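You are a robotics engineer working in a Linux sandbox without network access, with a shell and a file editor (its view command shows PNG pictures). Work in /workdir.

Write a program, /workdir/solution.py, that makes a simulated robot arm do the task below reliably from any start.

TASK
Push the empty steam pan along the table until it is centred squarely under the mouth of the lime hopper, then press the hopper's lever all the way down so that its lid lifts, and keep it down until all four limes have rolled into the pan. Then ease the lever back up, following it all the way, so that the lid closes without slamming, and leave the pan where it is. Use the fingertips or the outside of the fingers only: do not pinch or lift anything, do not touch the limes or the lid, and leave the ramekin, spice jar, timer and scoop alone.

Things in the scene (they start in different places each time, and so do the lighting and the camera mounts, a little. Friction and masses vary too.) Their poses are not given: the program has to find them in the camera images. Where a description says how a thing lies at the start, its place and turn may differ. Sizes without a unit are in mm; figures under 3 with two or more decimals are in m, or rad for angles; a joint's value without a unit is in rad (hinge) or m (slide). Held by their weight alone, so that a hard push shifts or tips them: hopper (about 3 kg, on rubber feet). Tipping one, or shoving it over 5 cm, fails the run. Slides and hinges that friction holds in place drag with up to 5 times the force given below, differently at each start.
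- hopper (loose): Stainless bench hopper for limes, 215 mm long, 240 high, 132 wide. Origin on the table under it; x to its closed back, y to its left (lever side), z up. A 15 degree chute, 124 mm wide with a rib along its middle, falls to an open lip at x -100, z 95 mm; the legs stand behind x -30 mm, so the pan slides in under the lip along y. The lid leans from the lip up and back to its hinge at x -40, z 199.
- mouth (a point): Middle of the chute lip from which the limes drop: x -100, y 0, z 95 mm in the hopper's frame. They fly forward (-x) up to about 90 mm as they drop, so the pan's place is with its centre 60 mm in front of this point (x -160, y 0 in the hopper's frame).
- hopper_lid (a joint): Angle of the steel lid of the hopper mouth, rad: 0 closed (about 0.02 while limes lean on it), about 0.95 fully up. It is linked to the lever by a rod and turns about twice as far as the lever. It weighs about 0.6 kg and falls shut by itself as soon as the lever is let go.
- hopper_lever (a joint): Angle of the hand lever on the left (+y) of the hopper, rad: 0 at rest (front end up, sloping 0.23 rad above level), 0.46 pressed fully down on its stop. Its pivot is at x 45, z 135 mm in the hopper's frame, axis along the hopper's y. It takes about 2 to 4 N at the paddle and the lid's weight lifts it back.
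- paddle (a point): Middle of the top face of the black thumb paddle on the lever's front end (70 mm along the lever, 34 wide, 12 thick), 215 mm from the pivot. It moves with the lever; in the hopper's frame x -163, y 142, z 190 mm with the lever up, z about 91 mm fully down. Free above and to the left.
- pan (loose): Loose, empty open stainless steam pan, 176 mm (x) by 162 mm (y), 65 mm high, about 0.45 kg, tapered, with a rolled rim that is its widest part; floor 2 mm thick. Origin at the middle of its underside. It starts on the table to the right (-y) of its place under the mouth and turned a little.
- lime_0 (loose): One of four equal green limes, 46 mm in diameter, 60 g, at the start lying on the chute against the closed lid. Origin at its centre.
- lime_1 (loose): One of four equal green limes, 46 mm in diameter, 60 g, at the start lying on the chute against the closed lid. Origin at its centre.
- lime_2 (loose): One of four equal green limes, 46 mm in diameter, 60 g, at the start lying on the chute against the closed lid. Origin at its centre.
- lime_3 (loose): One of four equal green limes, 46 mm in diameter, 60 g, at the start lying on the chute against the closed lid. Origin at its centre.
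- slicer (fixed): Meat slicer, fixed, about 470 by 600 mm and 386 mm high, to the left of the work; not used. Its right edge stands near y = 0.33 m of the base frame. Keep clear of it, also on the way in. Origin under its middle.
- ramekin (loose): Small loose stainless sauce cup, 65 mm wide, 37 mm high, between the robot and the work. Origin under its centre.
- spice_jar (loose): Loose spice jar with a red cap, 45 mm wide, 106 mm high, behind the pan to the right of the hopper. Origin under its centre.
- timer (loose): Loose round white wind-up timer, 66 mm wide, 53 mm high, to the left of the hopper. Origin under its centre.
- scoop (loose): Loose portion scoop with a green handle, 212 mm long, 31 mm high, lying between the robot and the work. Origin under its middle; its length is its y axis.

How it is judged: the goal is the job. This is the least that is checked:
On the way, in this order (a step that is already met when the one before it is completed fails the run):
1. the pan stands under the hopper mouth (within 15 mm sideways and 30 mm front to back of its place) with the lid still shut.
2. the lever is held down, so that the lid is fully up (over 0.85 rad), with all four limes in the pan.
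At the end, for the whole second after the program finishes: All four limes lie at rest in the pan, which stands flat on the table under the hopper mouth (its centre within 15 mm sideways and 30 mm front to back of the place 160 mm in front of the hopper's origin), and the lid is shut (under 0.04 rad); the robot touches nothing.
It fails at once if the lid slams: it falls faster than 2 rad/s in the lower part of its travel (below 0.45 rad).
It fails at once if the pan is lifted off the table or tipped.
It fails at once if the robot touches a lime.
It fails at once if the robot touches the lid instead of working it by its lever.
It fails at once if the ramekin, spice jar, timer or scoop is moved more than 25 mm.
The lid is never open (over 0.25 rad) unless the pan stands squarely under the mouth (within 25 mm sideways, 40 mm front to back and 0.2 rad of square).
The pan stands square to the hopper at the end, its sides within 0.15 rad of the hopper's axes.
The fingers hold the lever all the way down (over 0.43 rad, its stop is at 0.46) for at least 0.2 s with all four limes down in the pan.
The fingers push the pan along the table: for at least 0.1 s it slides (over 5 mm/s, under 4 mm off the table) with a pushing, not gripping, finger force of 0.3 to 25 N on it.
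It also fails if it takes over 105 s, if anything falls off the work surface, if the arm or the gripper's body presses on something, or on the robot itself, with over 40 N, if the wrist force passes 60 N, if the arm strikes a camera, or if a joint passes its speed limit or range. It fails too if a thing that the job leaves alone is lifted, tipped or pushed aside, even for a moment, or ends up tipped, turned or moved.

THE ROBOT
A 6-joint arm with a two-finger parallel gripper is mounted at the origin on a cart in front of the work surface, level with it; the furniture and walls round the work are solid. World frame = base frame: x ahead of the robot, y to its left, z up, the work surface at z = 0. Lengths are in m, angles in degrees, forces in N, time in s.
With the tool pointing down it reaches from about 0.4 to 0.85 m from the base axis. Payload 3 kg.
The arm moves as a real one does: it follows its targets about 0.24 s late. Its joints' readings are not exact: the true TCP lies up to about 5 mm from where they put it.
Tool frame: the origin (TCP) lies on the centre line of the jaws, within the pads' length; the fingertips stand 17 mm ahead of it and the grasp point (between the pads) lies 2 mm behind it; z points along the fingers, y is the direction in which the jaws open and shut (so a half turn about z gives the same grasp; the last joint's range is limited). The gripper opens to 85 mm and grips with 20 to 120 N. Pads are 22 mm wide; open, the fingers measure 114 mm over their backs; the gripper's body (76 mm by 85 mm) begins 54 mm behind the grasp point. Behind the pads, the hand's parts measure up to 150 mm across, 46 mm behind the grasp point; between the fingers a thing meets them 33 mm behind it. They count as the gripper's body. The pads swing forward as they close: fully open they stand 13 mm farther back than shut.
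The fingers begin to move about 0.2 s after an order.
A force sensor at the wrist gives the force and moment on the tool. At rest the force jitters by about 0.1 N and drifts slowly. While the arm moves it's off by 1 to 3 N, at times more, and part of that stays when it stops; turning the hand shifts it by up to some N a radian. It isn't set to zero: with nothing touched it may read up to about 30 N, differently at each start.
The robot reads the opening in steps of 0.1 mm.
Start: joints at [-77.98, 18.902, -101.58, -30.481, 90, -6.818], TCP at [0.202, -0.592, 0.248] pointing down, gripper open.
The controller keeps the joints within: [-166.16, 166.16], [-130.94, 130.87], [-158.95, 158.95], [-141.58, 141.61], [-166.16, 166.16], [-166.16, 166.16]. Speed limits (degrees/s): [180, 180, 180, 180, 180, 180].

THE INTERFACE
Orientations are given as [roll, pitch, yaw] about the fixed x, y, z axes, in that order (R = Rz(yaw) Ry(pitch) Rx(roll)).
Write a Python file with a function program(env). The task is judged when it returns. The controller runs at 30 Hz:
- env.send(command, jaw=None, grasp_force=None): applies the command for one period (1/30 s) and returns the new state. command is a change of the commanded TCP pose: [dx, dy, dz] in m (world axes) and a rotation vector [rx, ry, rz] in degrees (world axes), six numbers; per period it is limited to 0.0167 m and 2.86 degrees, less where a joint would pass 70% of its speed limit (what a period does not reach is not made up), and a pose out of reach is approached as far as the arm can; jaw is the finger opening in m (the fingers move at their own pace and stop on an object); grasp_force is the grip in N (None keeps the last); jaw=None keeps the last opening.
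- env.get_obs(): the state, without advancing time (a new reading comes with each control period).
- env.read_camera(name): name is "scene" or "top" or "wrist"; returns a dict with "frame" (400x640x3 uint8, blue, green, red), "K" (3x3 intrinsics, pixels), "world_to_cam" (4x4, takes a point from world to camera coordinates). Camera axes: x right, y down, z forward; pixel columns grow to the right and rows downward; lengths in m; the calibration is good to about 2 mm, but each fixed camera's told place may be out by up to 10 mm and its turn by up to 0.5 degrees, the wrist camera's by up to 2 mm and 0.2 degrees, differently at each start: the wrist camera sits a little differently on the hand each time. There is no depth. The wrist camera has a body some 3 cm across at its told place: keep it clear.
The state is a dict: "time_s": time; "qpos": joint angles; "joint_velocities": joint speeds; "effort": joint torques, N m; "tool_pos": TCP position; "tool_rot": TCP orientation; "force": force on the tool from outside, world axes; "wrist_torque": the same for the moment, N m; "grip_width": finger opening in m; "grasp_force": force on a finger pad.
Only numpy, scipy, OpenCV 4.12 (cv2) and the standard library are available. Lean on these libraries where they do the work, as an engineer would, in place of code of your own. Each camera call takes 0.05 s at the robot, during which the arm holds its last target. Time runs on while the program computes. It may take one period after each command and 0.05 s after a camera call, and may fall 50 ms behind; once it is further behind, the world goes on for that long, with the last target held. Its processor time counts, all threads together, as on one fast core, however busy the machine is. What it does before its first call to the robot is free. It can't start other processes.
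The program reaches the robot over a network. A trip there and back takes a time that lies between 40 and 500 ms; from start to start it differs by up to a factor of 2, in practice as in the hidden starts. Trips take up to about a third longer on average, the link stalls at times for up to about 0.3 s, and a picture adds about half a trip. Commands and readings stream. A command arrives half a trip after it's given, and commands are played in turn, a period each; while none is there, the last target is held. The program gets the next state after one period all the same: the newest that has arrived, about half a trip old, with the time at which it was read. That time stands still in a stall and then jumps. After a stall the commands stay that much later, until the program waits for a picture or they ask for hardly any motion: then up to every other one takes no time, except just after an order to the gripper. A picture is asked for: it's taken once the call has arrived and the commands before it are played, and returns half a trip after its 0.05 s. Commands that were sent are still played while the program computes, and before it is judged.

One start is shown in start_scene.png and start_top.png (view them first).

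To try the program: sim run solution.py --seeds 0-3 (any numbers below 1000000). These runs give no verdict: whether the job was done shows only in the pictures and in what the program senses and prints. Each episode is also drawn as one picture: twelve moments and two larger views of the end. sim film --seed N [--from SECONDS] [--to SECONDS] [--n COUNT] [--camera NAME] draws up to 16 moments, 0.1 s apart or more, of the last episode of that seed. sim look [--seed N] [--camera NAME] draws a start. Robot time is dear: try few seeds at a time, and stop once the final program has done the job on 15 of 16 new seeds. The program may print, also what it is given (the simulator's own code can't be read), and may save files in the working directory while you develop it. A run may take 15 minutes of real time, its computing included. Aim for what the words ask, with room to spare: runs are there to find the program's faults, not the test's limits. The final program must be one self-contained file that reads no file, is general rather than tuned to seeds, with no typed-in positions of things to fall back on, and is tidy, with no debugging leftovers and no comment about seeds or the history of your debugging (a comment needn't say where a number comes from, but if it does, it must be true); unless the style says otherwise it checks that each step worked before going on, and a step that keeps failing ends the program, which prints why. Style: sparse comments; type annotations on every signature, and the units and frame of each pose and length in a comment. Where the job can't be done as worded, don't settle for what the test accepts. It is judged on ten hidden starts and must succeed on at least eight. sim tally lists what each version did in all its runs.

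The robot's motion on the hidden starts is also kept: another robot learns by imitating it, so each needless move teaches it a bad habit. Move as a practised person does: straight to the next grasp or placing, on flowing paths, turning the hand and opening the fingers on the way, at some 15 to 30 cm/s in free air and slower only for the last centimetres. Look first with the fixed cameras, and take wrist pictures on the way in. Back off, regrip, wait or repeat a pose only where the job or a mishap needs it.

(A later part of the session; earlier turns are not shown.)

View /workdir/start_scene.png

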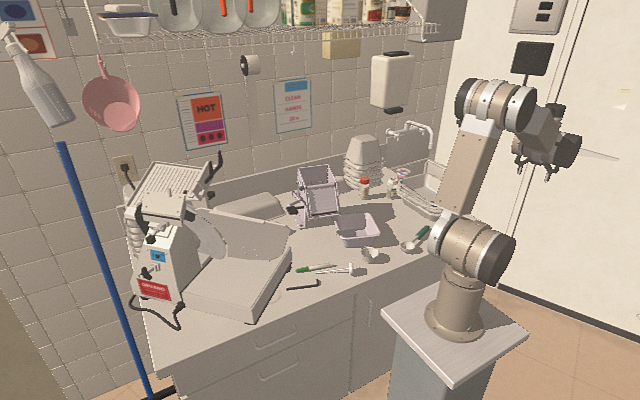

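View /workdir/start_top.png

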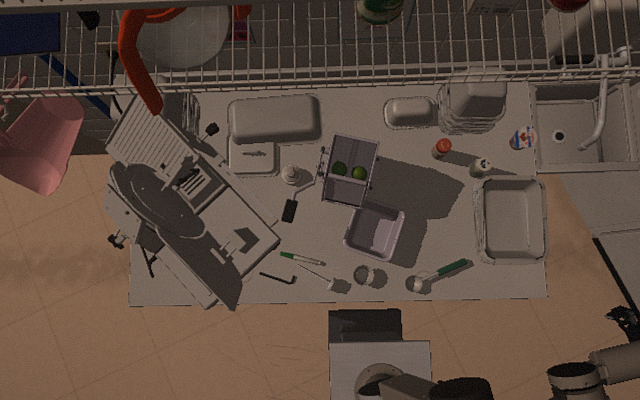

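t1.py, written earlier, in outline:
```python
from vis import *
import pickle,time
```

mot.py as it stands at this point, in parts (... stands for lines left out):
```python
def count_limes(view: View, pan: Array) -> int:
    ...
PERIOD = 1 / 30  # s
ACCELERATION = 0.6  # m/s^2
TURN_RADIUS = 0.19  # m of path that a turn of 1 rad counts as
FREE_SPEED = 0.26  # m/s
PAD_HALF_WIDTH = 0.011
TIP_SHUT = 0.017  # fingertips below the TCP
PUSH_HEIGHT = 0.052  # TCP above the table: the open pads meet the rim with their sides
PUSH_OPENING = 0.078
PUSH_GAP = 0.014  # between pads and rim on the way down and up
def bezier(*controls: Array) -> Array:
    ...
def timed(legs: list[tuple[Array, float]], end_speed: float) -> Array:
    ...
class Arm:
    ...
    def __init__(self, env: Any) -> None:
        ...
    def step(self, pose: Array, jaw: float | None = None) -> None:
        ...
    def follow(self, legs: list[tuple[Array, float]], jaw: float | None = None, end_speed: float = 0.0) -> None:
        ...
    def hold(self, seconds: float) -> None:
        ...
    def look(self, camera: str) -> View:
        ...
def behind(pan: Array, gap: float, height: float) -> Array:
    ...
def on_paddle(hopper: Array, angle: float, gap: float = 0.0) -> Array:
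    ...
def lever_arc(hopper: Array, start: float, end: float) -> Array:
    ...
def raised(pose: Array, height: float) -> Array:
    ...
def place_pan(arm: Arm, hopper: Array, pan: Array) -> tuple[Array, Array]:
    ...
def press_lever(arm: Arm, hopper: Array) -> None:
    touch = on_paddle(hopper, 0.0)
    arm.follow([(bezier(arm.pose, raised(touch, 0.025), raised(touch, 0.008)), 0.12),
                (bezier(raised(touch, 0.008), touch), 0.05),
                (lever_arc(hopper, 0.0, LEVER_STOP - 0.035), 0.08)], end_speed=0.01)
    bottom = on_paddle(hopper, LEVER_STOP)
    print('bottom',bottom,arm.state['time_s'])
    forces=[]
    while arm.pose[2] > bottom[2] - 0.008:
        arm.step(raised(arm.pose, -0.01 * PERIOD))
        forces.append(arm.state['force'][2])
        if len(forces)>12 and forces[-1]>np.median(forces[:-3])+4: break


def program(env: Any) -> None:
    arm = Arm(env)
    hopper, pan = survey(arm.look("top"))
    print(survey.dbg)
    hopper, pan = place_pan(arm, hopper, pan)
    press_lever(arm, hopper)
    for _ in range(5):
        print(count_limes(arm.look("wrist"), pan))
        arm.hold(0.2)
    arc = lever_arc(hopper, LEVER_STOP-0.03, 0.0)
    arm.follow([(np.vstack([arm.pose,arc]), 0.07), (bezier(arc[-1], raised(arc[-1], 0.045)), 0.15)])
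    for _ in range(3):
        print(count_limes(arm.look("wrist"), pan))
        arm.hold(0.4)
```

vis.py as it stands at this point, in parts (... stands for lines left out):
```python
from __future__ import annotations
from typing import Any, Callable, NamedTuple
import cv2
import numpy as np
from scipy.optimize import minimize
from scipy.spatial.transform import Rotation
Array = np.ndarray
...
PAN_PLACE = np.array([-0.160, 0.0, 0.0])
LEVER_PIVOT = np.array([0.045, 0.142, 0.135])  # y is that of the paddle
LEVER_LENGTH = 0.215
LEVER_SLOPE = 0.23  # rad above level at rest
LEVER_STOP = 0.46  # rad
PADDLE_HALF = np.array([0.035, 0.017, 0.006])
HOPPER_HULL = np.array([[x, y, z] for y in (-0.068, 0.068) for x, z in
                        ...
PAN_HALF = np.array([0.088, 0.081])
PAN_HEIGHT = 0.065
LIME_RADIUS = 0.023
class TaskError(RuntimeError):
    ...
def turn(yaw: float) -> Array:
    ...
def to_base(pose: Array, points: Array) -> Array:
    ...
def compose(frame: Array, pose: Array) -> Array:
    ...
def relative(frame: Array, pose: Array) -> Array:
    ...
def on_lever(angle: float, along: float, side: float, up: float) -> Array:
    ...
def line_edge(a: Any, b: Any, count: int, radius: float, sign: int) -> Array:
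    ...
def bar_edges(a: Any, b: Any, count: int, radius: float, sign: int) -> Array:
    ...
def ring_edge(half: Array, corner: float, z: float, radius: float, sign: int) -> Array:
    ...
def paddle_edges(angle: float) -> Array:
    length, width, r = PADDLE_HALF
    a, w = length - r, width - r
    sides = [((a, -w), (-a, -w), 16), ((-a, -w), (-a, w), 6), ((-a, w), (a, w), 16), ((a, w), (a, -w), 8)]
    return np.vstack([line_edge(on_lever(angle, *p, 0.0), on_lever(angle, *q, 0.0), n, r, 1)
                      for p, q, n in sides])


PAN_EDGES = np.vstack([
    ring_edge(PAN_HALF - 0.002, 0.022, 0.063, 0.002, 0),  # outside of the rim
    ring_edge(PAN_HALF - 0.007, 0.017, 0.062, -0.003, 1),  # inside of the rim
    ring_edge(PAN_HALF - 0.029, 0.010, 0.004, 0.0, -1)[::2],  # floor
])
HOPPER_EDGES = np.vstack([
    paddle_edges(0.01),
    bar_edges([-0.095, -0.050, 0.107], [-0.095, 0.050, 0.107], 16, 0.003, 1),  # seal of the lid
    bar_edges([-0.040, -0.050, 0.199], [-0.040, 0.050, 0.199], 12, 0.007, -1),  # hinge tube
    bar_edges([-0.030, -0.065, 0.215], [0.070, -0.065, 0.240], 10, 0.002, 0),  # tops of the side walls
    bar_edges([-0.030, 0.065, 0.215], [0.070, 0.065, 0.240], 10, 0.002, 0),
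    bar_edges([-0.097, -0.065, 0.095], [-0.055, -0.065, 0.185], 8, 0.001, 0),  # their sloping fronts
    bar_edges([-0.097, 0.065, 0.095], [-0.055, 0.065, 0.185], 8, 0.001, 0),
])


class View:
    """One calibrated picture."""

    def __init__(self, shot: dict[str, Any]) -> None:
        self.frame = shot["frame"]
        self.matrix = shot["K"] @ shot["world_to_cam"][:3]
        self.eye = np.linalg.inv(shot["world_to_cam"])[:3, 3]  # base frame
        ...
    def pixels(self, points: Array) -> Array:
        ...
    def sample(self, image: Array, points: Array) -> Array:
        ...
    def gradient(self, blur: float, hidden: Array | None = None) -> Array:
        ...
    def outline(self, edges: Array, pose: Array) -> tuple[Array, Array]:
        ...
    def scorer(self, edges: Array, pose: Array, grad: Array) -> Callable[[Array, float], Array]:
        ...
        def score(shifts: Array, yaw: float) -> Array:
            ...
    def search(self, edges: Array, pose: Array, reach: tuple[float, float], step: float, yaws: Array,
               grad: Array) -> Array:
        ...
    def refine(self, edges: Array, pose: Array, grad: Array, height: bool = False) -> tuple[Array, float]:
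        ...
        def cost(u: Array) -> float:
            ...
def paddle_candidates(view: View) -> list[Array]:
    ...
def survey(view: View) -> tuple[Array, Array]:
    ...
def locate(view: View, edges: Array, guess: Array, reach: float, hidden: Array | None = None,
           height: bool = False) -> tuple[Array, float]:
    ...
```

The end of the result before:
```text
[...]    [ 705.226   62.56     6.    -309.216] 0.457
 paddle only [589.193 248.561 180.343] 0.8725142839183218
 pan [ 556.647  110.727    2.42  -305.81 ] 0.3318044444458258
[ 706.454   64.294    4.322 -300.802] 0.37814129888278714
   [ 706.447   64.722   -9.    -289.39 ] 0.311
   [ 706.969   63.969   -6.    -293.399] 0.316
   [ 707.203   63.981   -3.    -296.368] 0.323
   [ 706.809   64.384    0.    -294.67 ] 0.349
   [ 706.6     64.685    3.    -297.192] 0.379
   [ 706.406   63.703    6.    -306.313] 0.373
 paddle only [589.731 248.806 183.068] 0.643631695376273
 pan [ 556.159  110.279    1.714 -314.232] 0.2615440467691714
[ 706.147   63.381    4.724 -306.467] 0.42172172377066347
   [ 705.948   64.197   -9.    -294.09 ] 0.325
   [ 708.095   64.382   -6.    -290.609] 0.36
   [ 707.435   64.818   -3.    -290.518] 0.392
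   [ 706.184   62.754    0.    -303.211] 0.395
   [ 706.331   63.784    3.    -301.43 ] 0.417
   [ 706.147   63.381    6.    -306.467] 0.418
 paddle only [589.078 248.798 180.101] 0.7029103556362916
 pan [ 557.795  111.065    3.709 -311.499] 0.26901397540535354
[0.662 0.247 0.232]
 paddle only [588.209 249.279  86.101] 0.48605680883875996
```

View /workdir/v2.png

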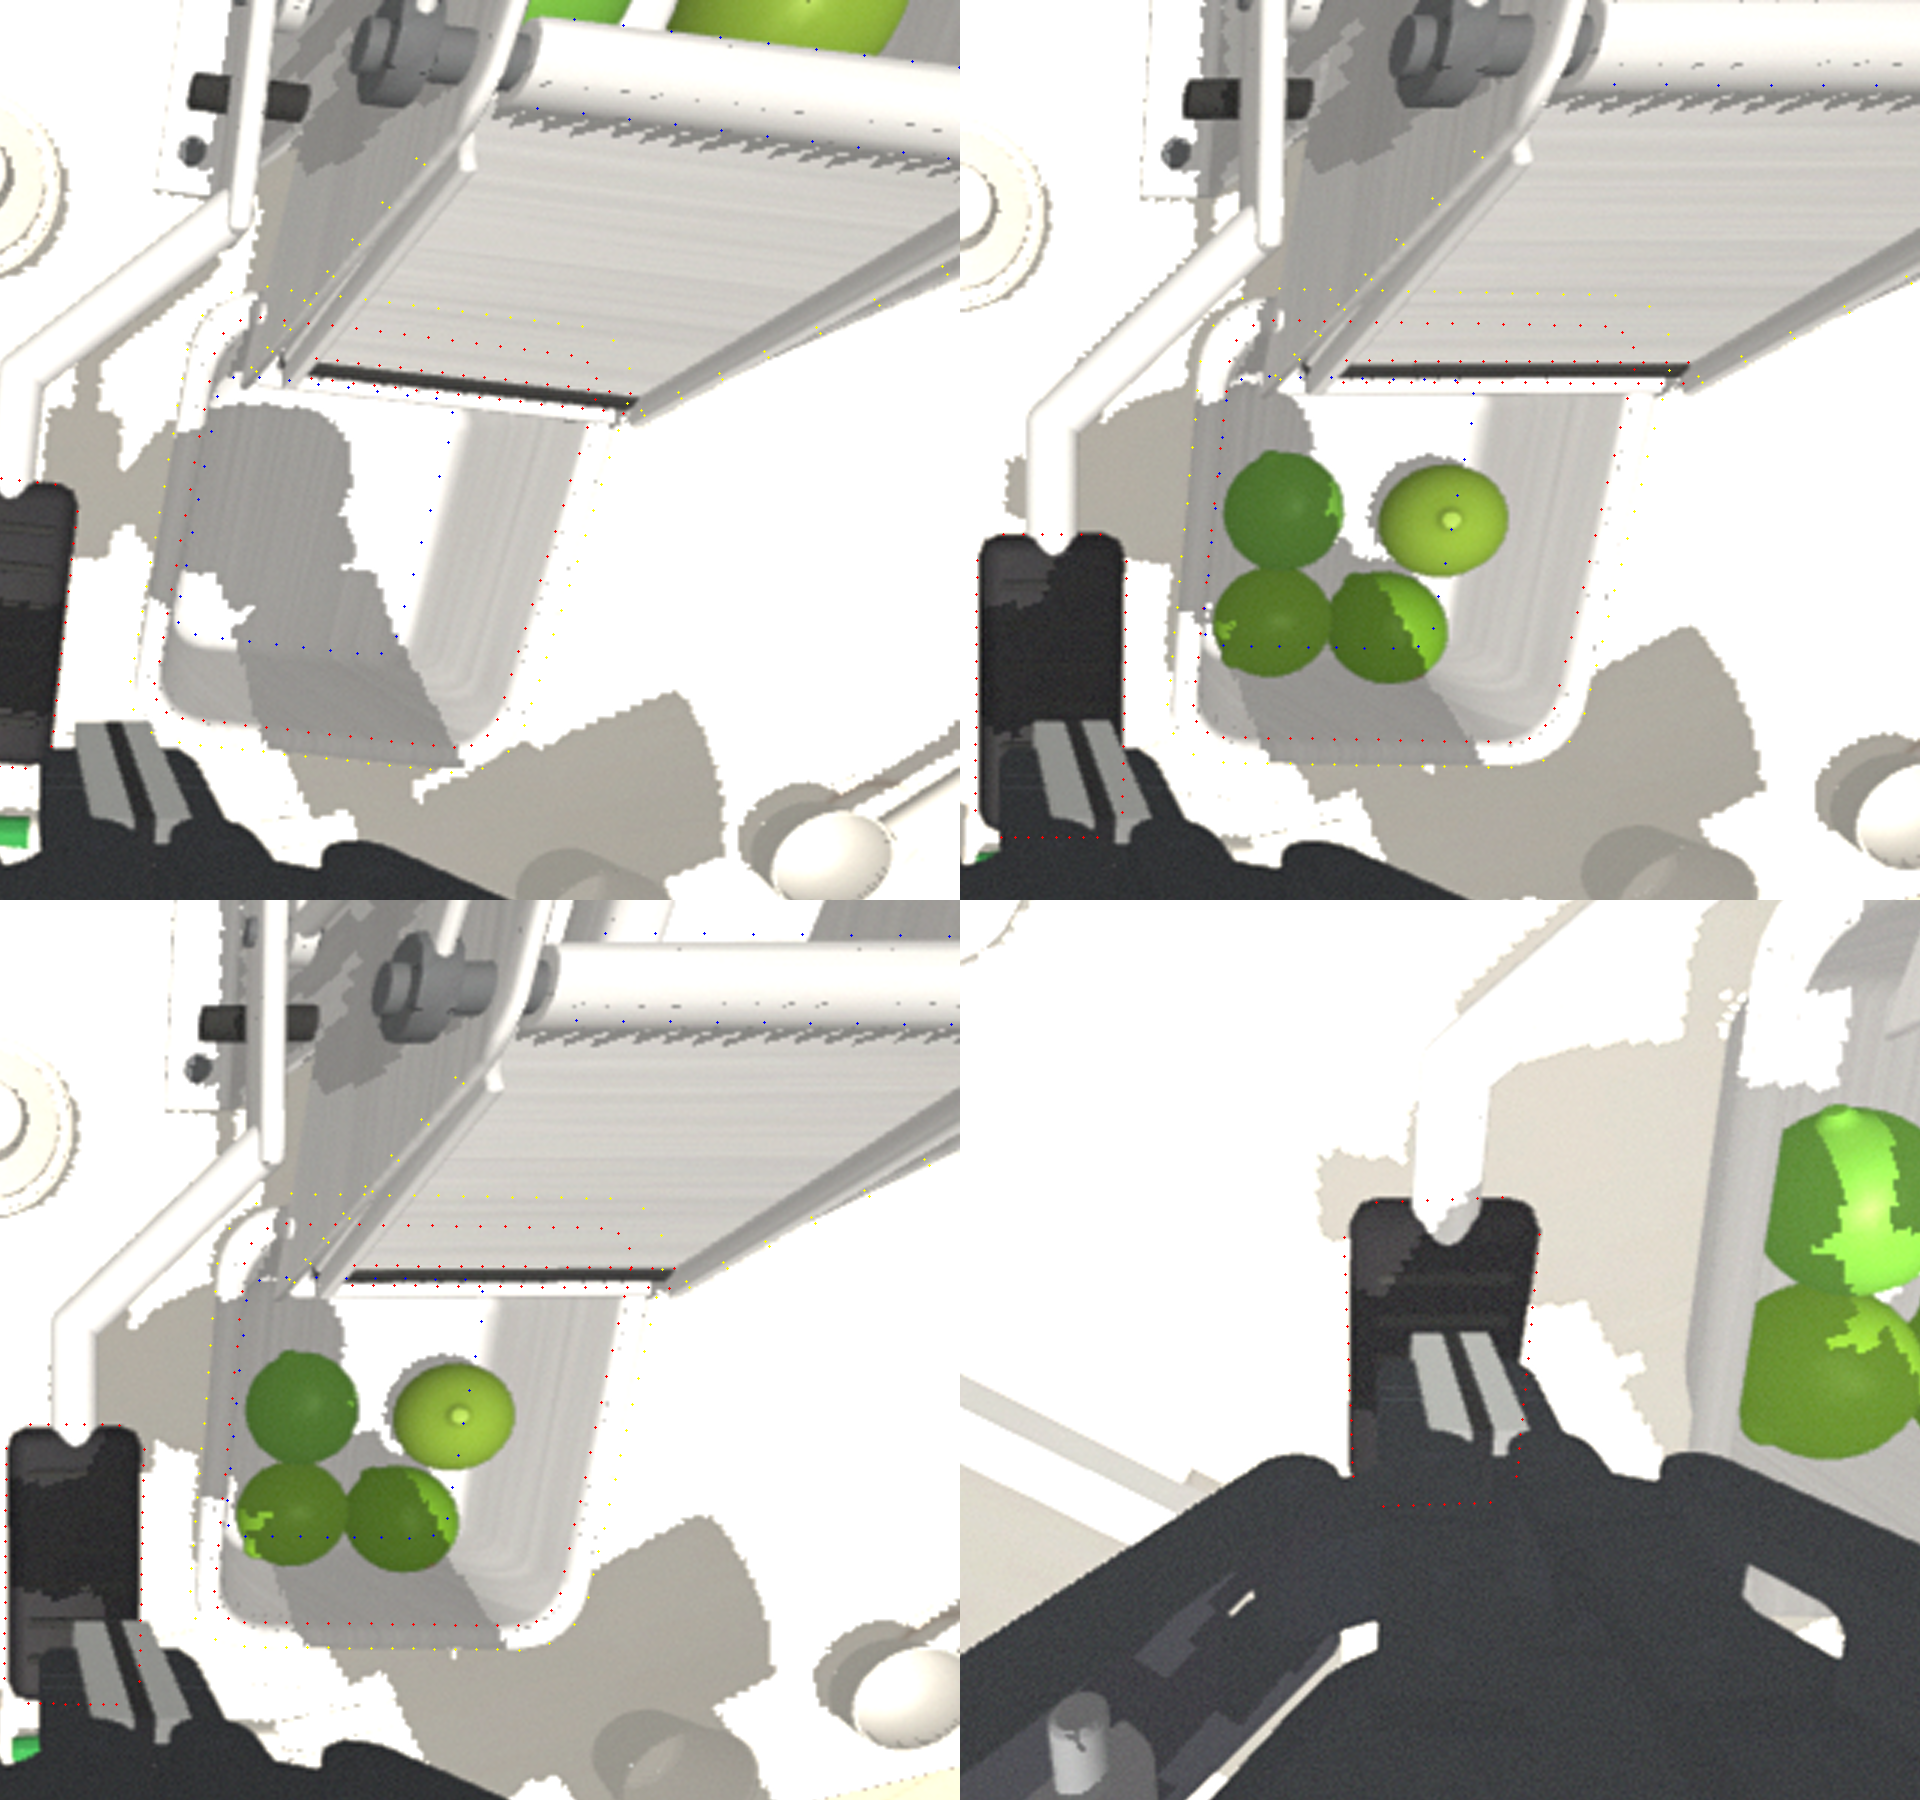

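```bash
cd /workdir; sed -i 's/bottom\[2\] - 0.008/bottom[2] - 0.020/; s/LEVER_STOP - 0.035/LEVER_STOP - 0.01/; s/for _ in range(5)/for _ in range(2)/; s/for _ in range(3):/for _ in range(1):/' mot.py; cat vis.py mot.py hook.py > dev.py; sim run dev.py --seeds 0-3; cat > lg.py <<'E'
import pickle,sys,numpy as np
np.set_printoptions(precision=1,suppress=True)
for n in sys.argv[1:]:
    d=pickle.load(open(f'd/{n}.pkl','rb')); L=d['log']; S=d['shots']; print(n)
    for i in list(range(S[3]['i']-22,S[3]['i']+12,2)):
        p,o=L[i]; print(i,round(o['time_s'],2),round(p[2]*1000,1),o['tool_pos']*1000,o['force'])
E
python3 lg.py r001 r002 r003 r004
```

```text
seed 0: ran (17.18 s, 0.07 s of it while the program computed)
  peaks (forces smoothed over 0.04 s; joint_speed as a share of its limit): {'wrist_N': 18.22, 'joint_speed': 0.54}
  printed:
    ([np.float64(0.25), np.float64(0.34), np.float64(0.67)], np.float64(0.55))
    pan [-5.21  -2.914 -1.393  4.97 ] 0.3960024200744817 [-0.154 -0.099  0.     0.078]
    hop [ 0.706  0.064  0.002 -0.298] [-1.384 -0.285  3.849  6.026] 0.49758266916400373 pan [-156.694    0.705    0.     -13.7  ] 0.3272733872901127
    bottom [ 0.589  0.249  0.114 -0.298] 10.325
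    4
    4
    4
    saved r003
seed 1: stopped at 13.87 s: the program stopped with an error, or used up its computing time (13.87 s, 0.09 s of it while the program computed)
  peaks (forces smoothed over 0.04 s; joint_speed as a share of its limit): {'wrist_N': 19.0, 'joint_speed': 0.55}
  printed:
    Traceback (most recent call last):
      File "/workdir/dev.py", line 410, in program
        try: _program(e)
             ~~~~~~~~^^^
      File "/workdir/dev.py", line 393, in program
        arm.follow([(np.vstack([arm.pose,arc]), 0.07), (bezier(arc[-1], raised(arc[-1], 0.045)), 0.15)])
        ~~~~~~~~~~^^^^^^^^^^^^^^^^^^^^^^^^^^^^^^^^^^^^^^^^^^^^^^^^^^^^^^^^^^^^^^^^^^^^^^^^^^^^^^^^^^^^^^
      File "/workdir/dev.py", line 307, in follow
        raise TaskError("the hand ran into something")
    program.TaskError: the hand ran into something
    ([np.float64(0.28), np.float64(0.42), np.float64(0.7)], np.float64(0.65))
    pan [  2.442 -18.81   -1.595  -6.482] 0.40453534327179835 [-0.165 -0.133  0.    -0.036]
    hop [0.71  0.048 0.003 0.209] [  2.999  -0.292   4.796 -20.46 ] 0.43639375865112184 pan [-157.961   -2.597    0.      22.69 ] 0.3389830277224533
    bottom [0.519 0.153 0.115 0.209] 10.8167
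    4
    4
    saved r001
seed 2: stopped at 14.44 s: the program stopped with an error, or used up its computing time (14.44 s, 0.08 s of it while the program computed)
  peaks (forces smoothed over 0.04 s; joint_speed as a share of its limit): {'wrist_N': 18.98, 'joint_speed': 0.56}
  printed:
    Traceback (most recent call last):
      File "/workdir/dev.py", line 410, in program
        try: _program(e)
             ~~~~~~~~^^^
      File "/workdir/dev.py", line 393, in program
        arm.follow([(np.vstack([arm.pose,arc]), 0.07), (bezier(arc[-1], raised(arc[-1], 0.045)), 0.15)])
        ~~~~~~~~~~^^^^^^^^^^^^^^^^^^^^^^^^^^^^^^^^^^^^^^^^^^^^^^^^^^^^^^^^^^^^^^^^^^^^^^^^^^^^^^^^^^^^^^
      File "/workdir/dev.py", line 307, in follow
        raise TaskError("the hand ran into something")
    program.TaskError: the hand ran into something
    ([np.float64(0.26), np.float64(0.37), np.float64(0.68)], np.float64(0.6))
    pan [-10.357  -7.376  -3.005  -1.993] 0.40858103511128796 [-0.16  -0.111  0.    -0.144]
    hop [ 0.668 -0.03   0.003 -0.269] [ -3.238  -5.106   6.078 -29.536] 0.48333269755230157 pan [-160.113   -0.44     0.      32.772] 0.36767696807541944
    bottom [ 0.546  0.151  0.114 -0.269] 10.2
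    4
    4
    saved r004
seed 3: stopped at 13.30 s: the program stopped with an error, or used up its computing time (13.3 s)
  peaks (forces smoothed over 0.04 s; joint_speed as a share of its limit): {'wrist_N': 21.38, 'joint_speed': 0.56}
  printed:
    Traceback (most recent call last):
      File "/workdir/dev.py", line 410, in program
        try: _program(e)
             ~~~~~~~~^^^
      File "/workdir/dev.py", line 393, in program
        arm.follow([(np.vstack([arm.pose,arc]), 0.07), (bezier(arc[-1], raised(arc[-1], 0.045)), 0.15)])
        ~~~~~~~~~~^^^^^^^^^^^^^^^^^^^^^^^^^^^^^^^^^^^^^^^^^^^^^^^^^^^^^^^^^^^^^^^^^^^^^^^^^^^^^^^^^^^^^^
      File "/workdir/dev.py", line 307, in follow
        raise TaskError("the hand ran into something")
    program.TaskError: the hand ran into something
    ([np.float64(0.2), np.float64(0.36), np.float64(0.71)], np.float64(0.68))
    pan [ -3.062   6.412  -1.389 -10.984] 0.3892222682525379 [-0.173 -0.135  0.    -0.108]
    hop [0.689 0.045 0.004 0.006] [  0.821  -7.014   5.072 -27.139] 0.4523787400752501 pan [-159.322    2.195    0.      18.191] 0.3884242204199961
    bottom [0.522 0.186 0.115 0.006] 10.5167
    5
    5
    saved r002
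seed 0 drawn, picture: /workdir/pics/film_9_0.png
seed 1 drawn, picture: /workdir/pics/film_9_1.png
seed 2 drawn, picture: /workdir/pics/film_9_2.png
seed 3 drawn, picture: /workdir/pics/film_9_3.png
4 run
r001
325 11.59 108.9 [518.2 152.7 113.2] [ 1.5 -1.4 -0.4]
327 11.65 108.3 [518.2 152.7 112.5] [ 1.8 -1.7 -0.4]
329 11.72 107.6 [518.2 152.7 111.8] [ 1.9 -1.9 -0.3]
331 11.78 106.9 [518.2 152.7 111.1] [ 2.  -1.3 -0.8]
333 11.85 106.3 [518.2 152.7 110.5] [ 1.3 -1.6 -0. ]
335 11.93 105.6 [518.1 152.7 109.7] [ 1.8 -1.4 -0.2]
337 11.98 104.9 [518.1 152.7 109.1] [ 1.9 -1.9 -0.4]
339 12.05 104.3 [518.1 152.7 108.4] [ 1.8 -1.5 -0.3]
341 12.12 103.6 [518.1 152.7 107.7] [ 1.7 -1.2 -0.4]
343 12.19 102.9 [518.1 152.7 107. ] [-0.7 -0.8  1.8]
345 12.25 102.3 [518.  152.7 106.3] [-4.5 -0.4  3.3]
347 12.55 101.9 [517.4 152.7 103. ] [-12.3   2.4   7.9]
349 12.62 101.9 [517.4 152.7 102.6] [-12.5   2.6   7.9]
351 12.68 101.9 [517.4 152.7 102.3] [-12.9   2.7   7.9]
353 12.98 101.9 [517.4 152.7 102. ] [-13.    2.7   7.7]
355 13.05 101.9 [517.4 152.7 102. ] [-13.3   2.7   8. ]
357 13.12 101.9 [517.4 152.7 101.9] [-13.1   2.8   8. ]
r002
319 11.29 109.4 [522.  185.7 113.4] [1.2 2.3 2.7]
321 11.35 108.7 [522.  185.7 112.8] [1.5 2.6 2.9]
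323 11.42 108.1 [522.  185.7 112.1] [1.6 2.3 2.9]
325 11.49 107.4 [522.  185.7 111.3] [1.  2.4 2.7]
327 11.55 106.7 [522.  185.7 110.8] [1.2 2.5 2.9]
329 11.62 106.1 [522.  185.7 110.1] [1.3 2.6 2.9]
331 11.69 105.4 [522.  185.7 109.3] [1.3 2.9 2.8]
333 11.75 104.7 [522.  185.7 108.7] [1.2 2.6 2.5]
335 11.82 104.1 [522.  185.7 108.1] [0.9 2.5 2.4]
337 11.88 103.4 [522.  185.7 107.4] [1.2 2.8 3.9]
339 11.96 102.7 [521.9 185.7 106.6] [-4.3  5.   6. ]
341 12.23 102.4 [521.5 185.8 103.7] [-12.7   8.9  11.3]
343 12.3 102.4 [521.4 185.8 103.3] [-12.9   9.3  11.3]
345 12.37 102.4 [521.4 185.8 103. ] [-12.9   9.2  11.2]
347 12.62 102.4 [521.4 185.8 102.7] [-13.1   9.2  11.3]
349 12.69 102.4 [521.4 185.8 102.7] [-13.1   9.5  11.3]
351 12.75 102.4 [521.4 185.8 102.7] [-13.1   9.2  11.4]
r003
319 11.26 106.5 [589.1 248.4 110.9] [-3.   2.6 -8.9]
321 11.32 105.9 [589.1 248.4 110.3] [-3.1  2.7 -9. ]
323 11.39 105.2 [589.1 248.4 109.6] [-2.9  3.  -8.9]
325 11.45 104.5 [589.1 248.4 109. ] [-2.9  3.  -9.4]
327 11.53 103.9 [589.1 248.4 108.2] [-2.9  3.1 -9.3]
329 11.59 103.2 [589.1 248.4 107.6] [-2.9  3.4 -8.7]
331 11.66 102.5 [589.1 248.4 106.9] [-2.8  3.  -8.4]
333 11.72 101.9 [589.1 248.4 106.2] [-2.6  3.  -8.4]
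335 11.79 101.2 [589.1 248.4 105.6] [-4.1  3.3 -7.4]
337 11.86 100.5 [589.  248.5 104.9] [-6.9  5.3 -5.8]
339 11.93 99.9 [588.9 248.7 104.3] [-7.1  6.3 -5.5]
341 12.24 99.5 [588.8 249.4 101.4] [-11.6  12.7  -2.5]
343 12.31 99.5 [588.8 249.5 101. ] [-12.2  13.2  -2.1]
345 12.38 99.5 [588.8 249.6 100.8] [-12.6  13.8  -2.1]
347 12.63 99.5 [588.8 249.7 100.4] [-12.9  14.2  -1.3]
349 12.7 99.5 [588.8 249.7 100.4] [-12.8  14.2  -1.5]
351 12.77 99.5 [588.8 249.7 100.4] [-12.9  14.1  -1.4]
r004
311 11.1 107.5 [545.1 151.3 111.6] [-2.7 -4.6 -7. ]
313 11.16 106.8 [545.1 151.3 111. ] [-2.4 -4.4 -6.9]
315 11.23 106.1 [545.1 151.3 110.2] [-2.6 -4.6 -6.9]
317 11.3 105.5 [545.1 151.3 109.5] [-2.7 -4.4 -6.6]
319 11.37 104.8 [545.1 151.3 108.9] [-2.6 -4.9 -6.9]
321 11.43 104.1 [545.1 151.3 108.3] [-2.6 -4.3 -6.6]
323 11.5 103.5 [545.1 151.3 107.5] [-2.9 -4.6 -7. ]
325 11.56 102.8 [545.1 151.3 106.9] [-2.6 -4.5 -6.9]
327 11.63 102.1 [545.1 151.3 106.2] [-4.3 -3.9 -5.6]
329 11.7 101.5 [545.  151.3 105.5] [-7.1 -1.3 -4.1]
331 11.76 100.8 [544.9 151.5 104.9] [-7.  -0.3 -3.8]
333 12.05 100.5 [544.8 152.1 102.1] [-11.8   5.4  -0. ]
335 12.12 100.5 [544.8 152.2 101.6] [-12.2   6.2  -0.2]
337 12.19 100.5 [544.8 152.3 101.4] [-12.6   6.6   0.3]
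339 12.49 100.5 [544.7 152.3 101. ] [-12.9   6.8   0.4]
341 12.56 100.5 [544.7 152.3 101. ] [-13.1   7.1   0.6]
343 12.62 100.5 [544.7 152.4 101. ] [-12.9   7.1   0.6]
```

```bash
cd /workdir; cat > cal.py <<'E'
from t1 import *
import vis
from scipy.optimize import minimize
eps=[]
for k in (0,1):
    d=pickle.load(open(f'd/q{k}.pkl','rb')); eps.append((d['top'],d['w'][2:],d['w'][:3]+d['w'][4:]))
for k in (1,2,3,4):
    S=pickle.load(open(f'd/r00{k}.pkl','rb'))['shots']; eps.append((S[0],[S[2]],[S[1]]))
def hm(p):
    p=np.asarray(p)/1000
    vis.PADDLE_HALF=np.array([0.035+p[0],0.017+p[1],0.006])
    return np.vstack([vis.paddle_edges(0.01+p[2]*5),
    bar_edges([-0.095+p[3], -0.050, 0.107+p[4]], [-0.095+p[3], 0.050, 0.107+p[4]], 16, 0.002+p[5], 1),
    bar_edges([-0.040, -0.050, 0.199], [-0.040, 0.050, 0.199], 12, 0.007+p[6], -1)]+
    [bar_edges([-0.030, s*(0.065+p[7]), 0.215+p[8]], [0.070, s*(0.065+p[7]), 0.240+p[9]], 10, 0.002, 0) for s in(-1,1)]+
    [bar_edges([-0.097+p[10], s*(0.065+p[7]), 0.095], [-0.055+p[11], s*(0.065+p[7]), 0.185], 8, 0.001, 0) for s in(-1,1)])
def pm(p):
    p=np.asarray(p)/1000
    return np.vstack([ring_edge(PAN_HALF - 0.002+p[0], 0.022+p[1], 0.063+p[7], 0.002, 0),
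    ring_edge(PAN_HALF - 0.007+p[2], 0.017+p[3], 0.062+p[6], -0.003, 1),
    ring_edge(PAN_HALF - 0.029+p[4], 0.010+p[5], 0.004, 0.0, -1)[::2]])
for name,model,n in (('hop',hm,12),('pan',pm,8)):
    E=[]
    for top,hv,pv in eps:
        t=View(top); h,p=survey(t); vs=[View(x) for x in (hv if name=='hop' else pv)]
        w=locate(vs[-1],HOPPER_EDGES if name=='hop' else PAN_EDGES,h if name=='hop' else p,0.027)[0]
        tp=h if name=='hop' else p
        E.append([t,vs,w,tp,None if name=='hop' else to_base(h,HOPPER_HULL),None if name=='hop' else to_base(h+w-tp,HOPPER_HULL)])
    x=np.zeros(n+6*len(E))
    for blur in (2,1.2):
        G=[(e[0].gradient(.7,e[4]),[v.gradient(blur,e[5]) for v in e[1]]) for e in E]
        def cost(x):
            m=model(x[:n]); c=0.0006*np.sum(x[:n]**2)
            for i,(e,g) in enumerate(zip(E,G)):
                u=x[n+6*i:n+6*i+6]/1000; w=e[2]+u[:4]*[1,1,1,7]; c+=0.003*(w[2]*1000)**2
                c-=e[0].scorer(m,np.r_[e[3][:2]+u[4:],0,w[3]],g[0])(np.zeros((1,3)),0)[0]
                for v,gg in zip(e[1],g[1]): c-=v.scorer(m,w,gg)(np.zeros((1,3)),0)[0]
            return float(c)
        jac=lambda x:np.array([(cost(x+d)-cost(x-d))/.4 for d in np.eye(len(x))*.2])
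        r=minimize(cost,x,jac=jac,method='L-BFGS-B',options=dict(maxiter=40)); x=r.x; print(name,r.fun,x[:n])
    print([round(x[n+6*i+2],1) for i in range(len(E))],[round(E[i][2][3]+x[n+6*i+3]*.007,3) for i in range(len(E))],[round(e[3][3],3) for e in E])
E
time python3 cal.py
```

```text
hop -9.032367411854308 [-0.321 -0.018  0.752 -0.854 -3.16   0.998 -1.515  1.12  -2.366 -1.316
 -3.89  -3.432]
hop -8.781229642024996 [-0.273  0.023  0.688 -0.959 -3.384  0.782 -1.241  0.945 -2.444 -1.355
 -3.971 -3.7  ]
[np.float64(-0.2), np.float64(-1.0), np.float64(0.9), np.float64(0.7), np.float64(0.5), np.float64(0.8)] [np.float64(0.222), np.float64(-0.293), np.float64(0.223), np.float64(0.021), np.float64(-0.295), np.float64(-0.252)] [np.float64(0.23), np.float64(-0.304), np.float64(0.23), np.float64(0.033), np.float64(-0.304), np.float64(-0.239)]
pan -9.981463806781873 [ 0.15   2.662  0.552  8.011  2.485  2.561 -0.515 -1.429]
pan -9.486695251179707 [ 0.029  2.282  0.833  8.267  2.937  2.764 -1.114 -1.615]
[np.float64(-0.6), np.float64(0.5), np.float64(0.0), np.float64(0.5), np.float64(-0.1), np.float64(-0.3)] [np.float64(0.198), np.float64(-0.223), np.float64(0.191), np.float64(-0.083), np.float64(-0.214), np.float64(-0.382)] [np.float64(0.193), np.float64(-0.226), np.float64(0.193), np.float64(-0.075), np.float64(-0.226), np.float64(-0.383)]

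real	2m43.633s
user	3m5.481s
sys	0m0.644s
```

```bash
cd /workdir; python3 - <<'E'
s=open('vis.py').read()
a=s.index('PAN_EDGES = '); b=s.index('class View')
s=s[:a]+'''PAN_EDGES = np.vstack([
    ring_edge(PAN_HALF - 0.002, 0.025, 0.0615, 0.002, 0),  # outside of the rim
    ring_edge(PAN_HALF - 0.0062, 0.022, 0.061, -0.003, 1),  # inside of the rim
    ring_edge(PAN_HALF - 0.026, 0.013, 0.004, 0.0, -1)[::2],  # floor
])
SEAL_EDGES = bar_edges([-0.096, -0.050, 0.104], [-0.096, 0.050, 0.104], 16, 0.0027, 1)  # black strip, lid shut
HOPPER_EDGES = np.vstack([
    paddle_edges(0.012),
    SEAL_EDGES,
    bar_edges([-0.040, -0.050, 0.199], [-0.040, 0.050, 0.199], 12, 0.0058, -1),  # hinge tube
    *(bar_edges([-0.030, y, 0.2125], [0.070, y, 0.2385], 10, 0.002, 0) for y in (-0.066, 0.066)),  # wall tops
    *(bar_edges([-0.101, y, 0.095], [-0.0587, y, 0.185], 8, 0.001, 0) for y in (-0.066, 0.066)),  # wall fronts
])


'''+s[b:]
open('vis.py','w').write(s)
E
mkdir -p L; for s in $(seq 100 147); do f=$(sim look --seed $s --camera top | awk '{print $2}'); cp $f L/$s.png; done
cat > t3.py <<'E'
from t1 import *
import glob
ref=pickle.load(open('d/q0.pkl','rb'))['top']; out=[]
for f in sorted(glob.glob('L/*.png')):
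    v=View(dict(ref,frame=cv2.imread(f))); t=time.process_time(); h,p=survey(v); t=time.process_time()-t
    print(f,h,relative(h,p),round(p[1],3),[float(x) for x in survey.dbg[0]],survey.dbg[1],round(t,2))
    im=draw(v,[(HOPPER_EDGES,h),(PAN_EDGES,p)],s=3,size=(210,150)); cv2.putText(im,f,(5,15),0,.5,(255,255,255)); out.append((p[1],survey.dbg[1],im))
a=[o[2] for o in sorted(out,key=lambda o:o[0])[:6]]+[o[2] for o in sorted(out,key=lambda o:o[1])[:6]]
cv2.imwrite('v.png',np.vstack([np.hstack(a[i:i+3]) for i in (0,3,6,9)]))
E
python3 t3.py
```

View /workdir/v.png

```text
L/100.png [ 0.657  0.075  0.    -0.304] [-0.15  -0.116  0.     0.126] 0.009 [0.22, 0.32, 0.65] 0.59 0.24
L/101.png [0.647 0.041 0.    0.003] [-0.169 -0.092  0.    -0.05 ] -0.052 [0.2, 0.27, 0.68] 0.61 0.23
L/102.png [ 0.696  0.088  0.    -0.248] [-0.168 -0.145  0.     0.013] -0.011 [0.22, 0.33, 0.67] 0.64 0.19
L/103.png [0.61  0.079 0.    0.167] [-0.156 -0.153  0.     0.037] -0.098 [0.21, 0.35, 0.69] 0.65 0.24
L/104.png [ 0.69   0.078  0.    -0.234] [-0.166 -0.114  0.    -0.027] 0.005 [0.21, 0.27, 0.69] 0.66 0.2
L/105.png [0.705 0.069 0.    0.005] [-0.167 -0.146  0.     0.002] -0.078 [0.3, 0.31, 0.71] 0.69 0.24
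L/106.png [ 0.69   0.043  0.    -0.074] [-0.156 -0.154  0.    -0.087] -0.099 [0.23, 0.34, 0.7] 0.55 0.19
L/107.png [0.664 0.035 0.    0.108] [-0.163 -0.162  0.     0.148] -0.143 [0.22, 0.34, 0.73] 0.69 0.26
L/108.png [ 0.7    0.047  0.    -0.151] [-0.166 -0.158  0.     0.135] -0.084 [0.23, 0.34, 0.68] 0.64 0.18
L/109.png [ 0.637  0.08   0.    -0.149] [-0.165 -0.15   0.     0.003] -0.044 [0.22, 0.34, 0.73] 0.62 0.23
L/110.png [ 0.667  0.092  0.    -0.077] [-0.168 -0.096  0.     0.073] 0.009 [0.22, 0.34, 0.65] 0.49 0.18
L/111.png [0.65  0.047 0.    0.08 ] [-0.158 -0.161  0.     0.124] -0.126 [0.22, 0.27, 0.7] 0.51 0.23
L/112.png [ 0.648  0.08   0.    -0.296] [-0.171 -0.129  0.    -0.067] 0.007 [0.22, 0.33, 0.66] 0.64 0.19
L/113.png [0.636 0.007 0.    0.005] [-0.162 -0.084  0.    -0.111] -0.078 [0.3, 0.3, 0.68] 0.6 0.24
L/114.png [0.697 0.051 0.    0.077] [-0.16  -0.118  0.     0.011] -0.079 [0.22, 0.36, 0.74] 0.64 0.18
L/115.png [0.637 0.001 0.    0.137] [-0.176 -0.156  0.    -0.025] -0.178 [0.31, 0.34, 0.75] 0.7 0.25
L/116.png [0.663 0.06  0.    0.192] [-0.165 -0.12   0.     0.014] -0.09 [0.25, 0.26, 0.69] 0.64 0.2
L/117.png [ 0.657 -0.008  0.    -0.289] [-0.154 -0.104  0.    -0.063] -0.064 [0.21, 0.29, 0.65] 0.56 0.25
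L/118.png [ 0.636  0.059  0.    -0.221] [-0.159 -0.156  0.     0.137] -0.059 [0.24, 0.33, 0.72] 0.68 0.2
L/119.png [ 0.655  0.085  0.    -0.219] [-0.153 -0.163  0.    -0.135] -0.04 [0.28, 0.34, 0.66] 0.65 0.26
L/120.png [0.669 0.028 0.    0.075] [-0.163 -0.12   0.    -0.063] -0.104 [0.32, 0.32, 0.71] 0.65 0.22
L/121.png [0.666 0.081 0.    0.02 ] [-0.165 -0.098  0.    -0.056] -0.021 [0.22, 0.32, 0.57] 0.51 0.24
L/122.png [ 0.696  0.003  0.    -0.169] [-0.157 -0.126  0.    -0.145] -0.095 [0.31, 0.32, 0.63] 0.61 0.19
L/123.png [ 0.667 -0.011  0.    -0.222] [-0.169 -0.101  0.    -0.07 ] -0.072 [0.23, 0.34, 0.64] 0.45 0.23
L/124.png [0.681 0.043 0.    0.117] [-0.159 -0.099  0.     0.02 ] -0.073 [0.21, 0.29, 0.68] 0.59 0.18
L/125.png [ 0.664  0.064  0.    -0.23 ] [-0.17  -0.109  0.     0.116] -0.003 [0.36, 0.36, 0.65] 0.6 0.23
L/126.png [0.663 0.062 0.    0.244] [-0.17  -0.156  0.     0.136] -0.13 [0.25, 0.35, 0.69] 0.64 0.18
L/127.png [0.651 0.041 0.    0.188] [-0.165 -0.125  0.     0.087] -0.112 [0.21, 0.31, 0.72] 0.58 0.24
L/128.png [ 0.672  0.096  0.    -0.062] [-0.174 -0.121  0.     0.089] -0.014 [0.21, 0.36, 0.73] 0.68 0.19
L/129.png [0.629 0.059 0.    0.162] [-0.157 -0.104  0.    -0.056] -0.07 [0.21, 0.31, 0.67] 0.62 0.24
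L/130.png [ 0.696 -0.001  0.    -0.056] [-0.158 -0.127  0.    -0.006] -0.12 [0.28, 0.32, 0.7] 0.66 0.2
L/131.png [ 0.677  0.008  0.    -0.254] [-0.169 -0.089  0.     0.014] -0.035 [0.23, 0.34, 0.71] 0.62 0.24
L/132.png [0.666 0.111 0.    0.145] [-0.155 -0.115  0.     0.131] -0.025 [0.21, 0.34, 0.69] 0.5 0.21
L/133.png [0.656 0.068 0.    0.028] [-0.162 -0.147  0.     0.11 ] -0.084 [0.19, 0.27, 0.71] 0.59 0.31
L/134.png [0.636 0.058 0.    0.119] [-0.169 -0.11   0.     0.042] -0.072 [0.25, 0.35, 0.7] 0.64 0.24
L/135.png [0.649 0.047 0.    0.22 ] [-0.17  -0.144  0.    -0.006] -0.131 [0.22, 0.33, 0.6] 0.51 0.25
L/136.png [ 0.649  0.066  0.    -0.13 ] [-0.155 -0.125  0.    -0.089] -0.038 [0.23, 0.32, 0.67] 0.61 0.19
L/137.png [0.656 0.026 0.    0.053] [-0.165 -0.131  0.    -0.048] -0.113 [0.22, 0.34, 0.73] 0.65 0.24
L/138.png [0.641 0.023 0.    0.191] [-0.154 -0.117  0.    -0.088] -0.121 [0.2, 0.32, 0.62] 0.59 0.2
L/139.png [ 0.627  0.017  0.    -0.3  ] [-0.153 -0.157  0.    -0.083] -0.087 [0.21, 0.35, 0.71] 0.69 0.24
L/140.png [ 0.664  0.083  0.    -0.201] [-0.159 -0.122  0.    -0.093] -0.005 [0.19, 0.36, 0.68] 0.55 0.19
L/141.png [ 0.662  0.092  0.    -0.227] [-0.16  -0.118  0.    -0.04 ] 0.013 [0.15, 0.36, 0.64] 0.47 0.27
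L/142.png [0.622 0.08  0.    0.211] [-0.156 -0.096  0.    -0.109] -0.046 [0.26, 0.33, 0.73] 0.56 0.2
L/143.png [0.643 0.029 0.    0.073] [-0.156 -0.096  0.    -0.136] -0.079 [0.21, 0.34, 0.65] 0.53 0.24
L/144.png [ 0.628 -0.019  0.     0.141] [-0.157 -0.103  0.    -0.036] -0.142 [0.24, 0.26, 0.64] 0.56 0.19
L/145.png [ 0.646 -0.016  0.    -0.218] [-0.155 -0.112  0.     0.078] -0.092 [0.2, 0.31, 0.71] 0.64 0.24
L/146.png [ 0.645  0.023  0.    -0.085] [-0.152 -0.148  0.     0.033] -0.111 [0.18, 0.28, 0.6] 0.55 0.2
L/147.png [0.656 0.101 0.    0.014] [-0.156 -0.141  0.     0.059] -0.042 [0.27, 0.38, 0.69] 0.66 0.24
```

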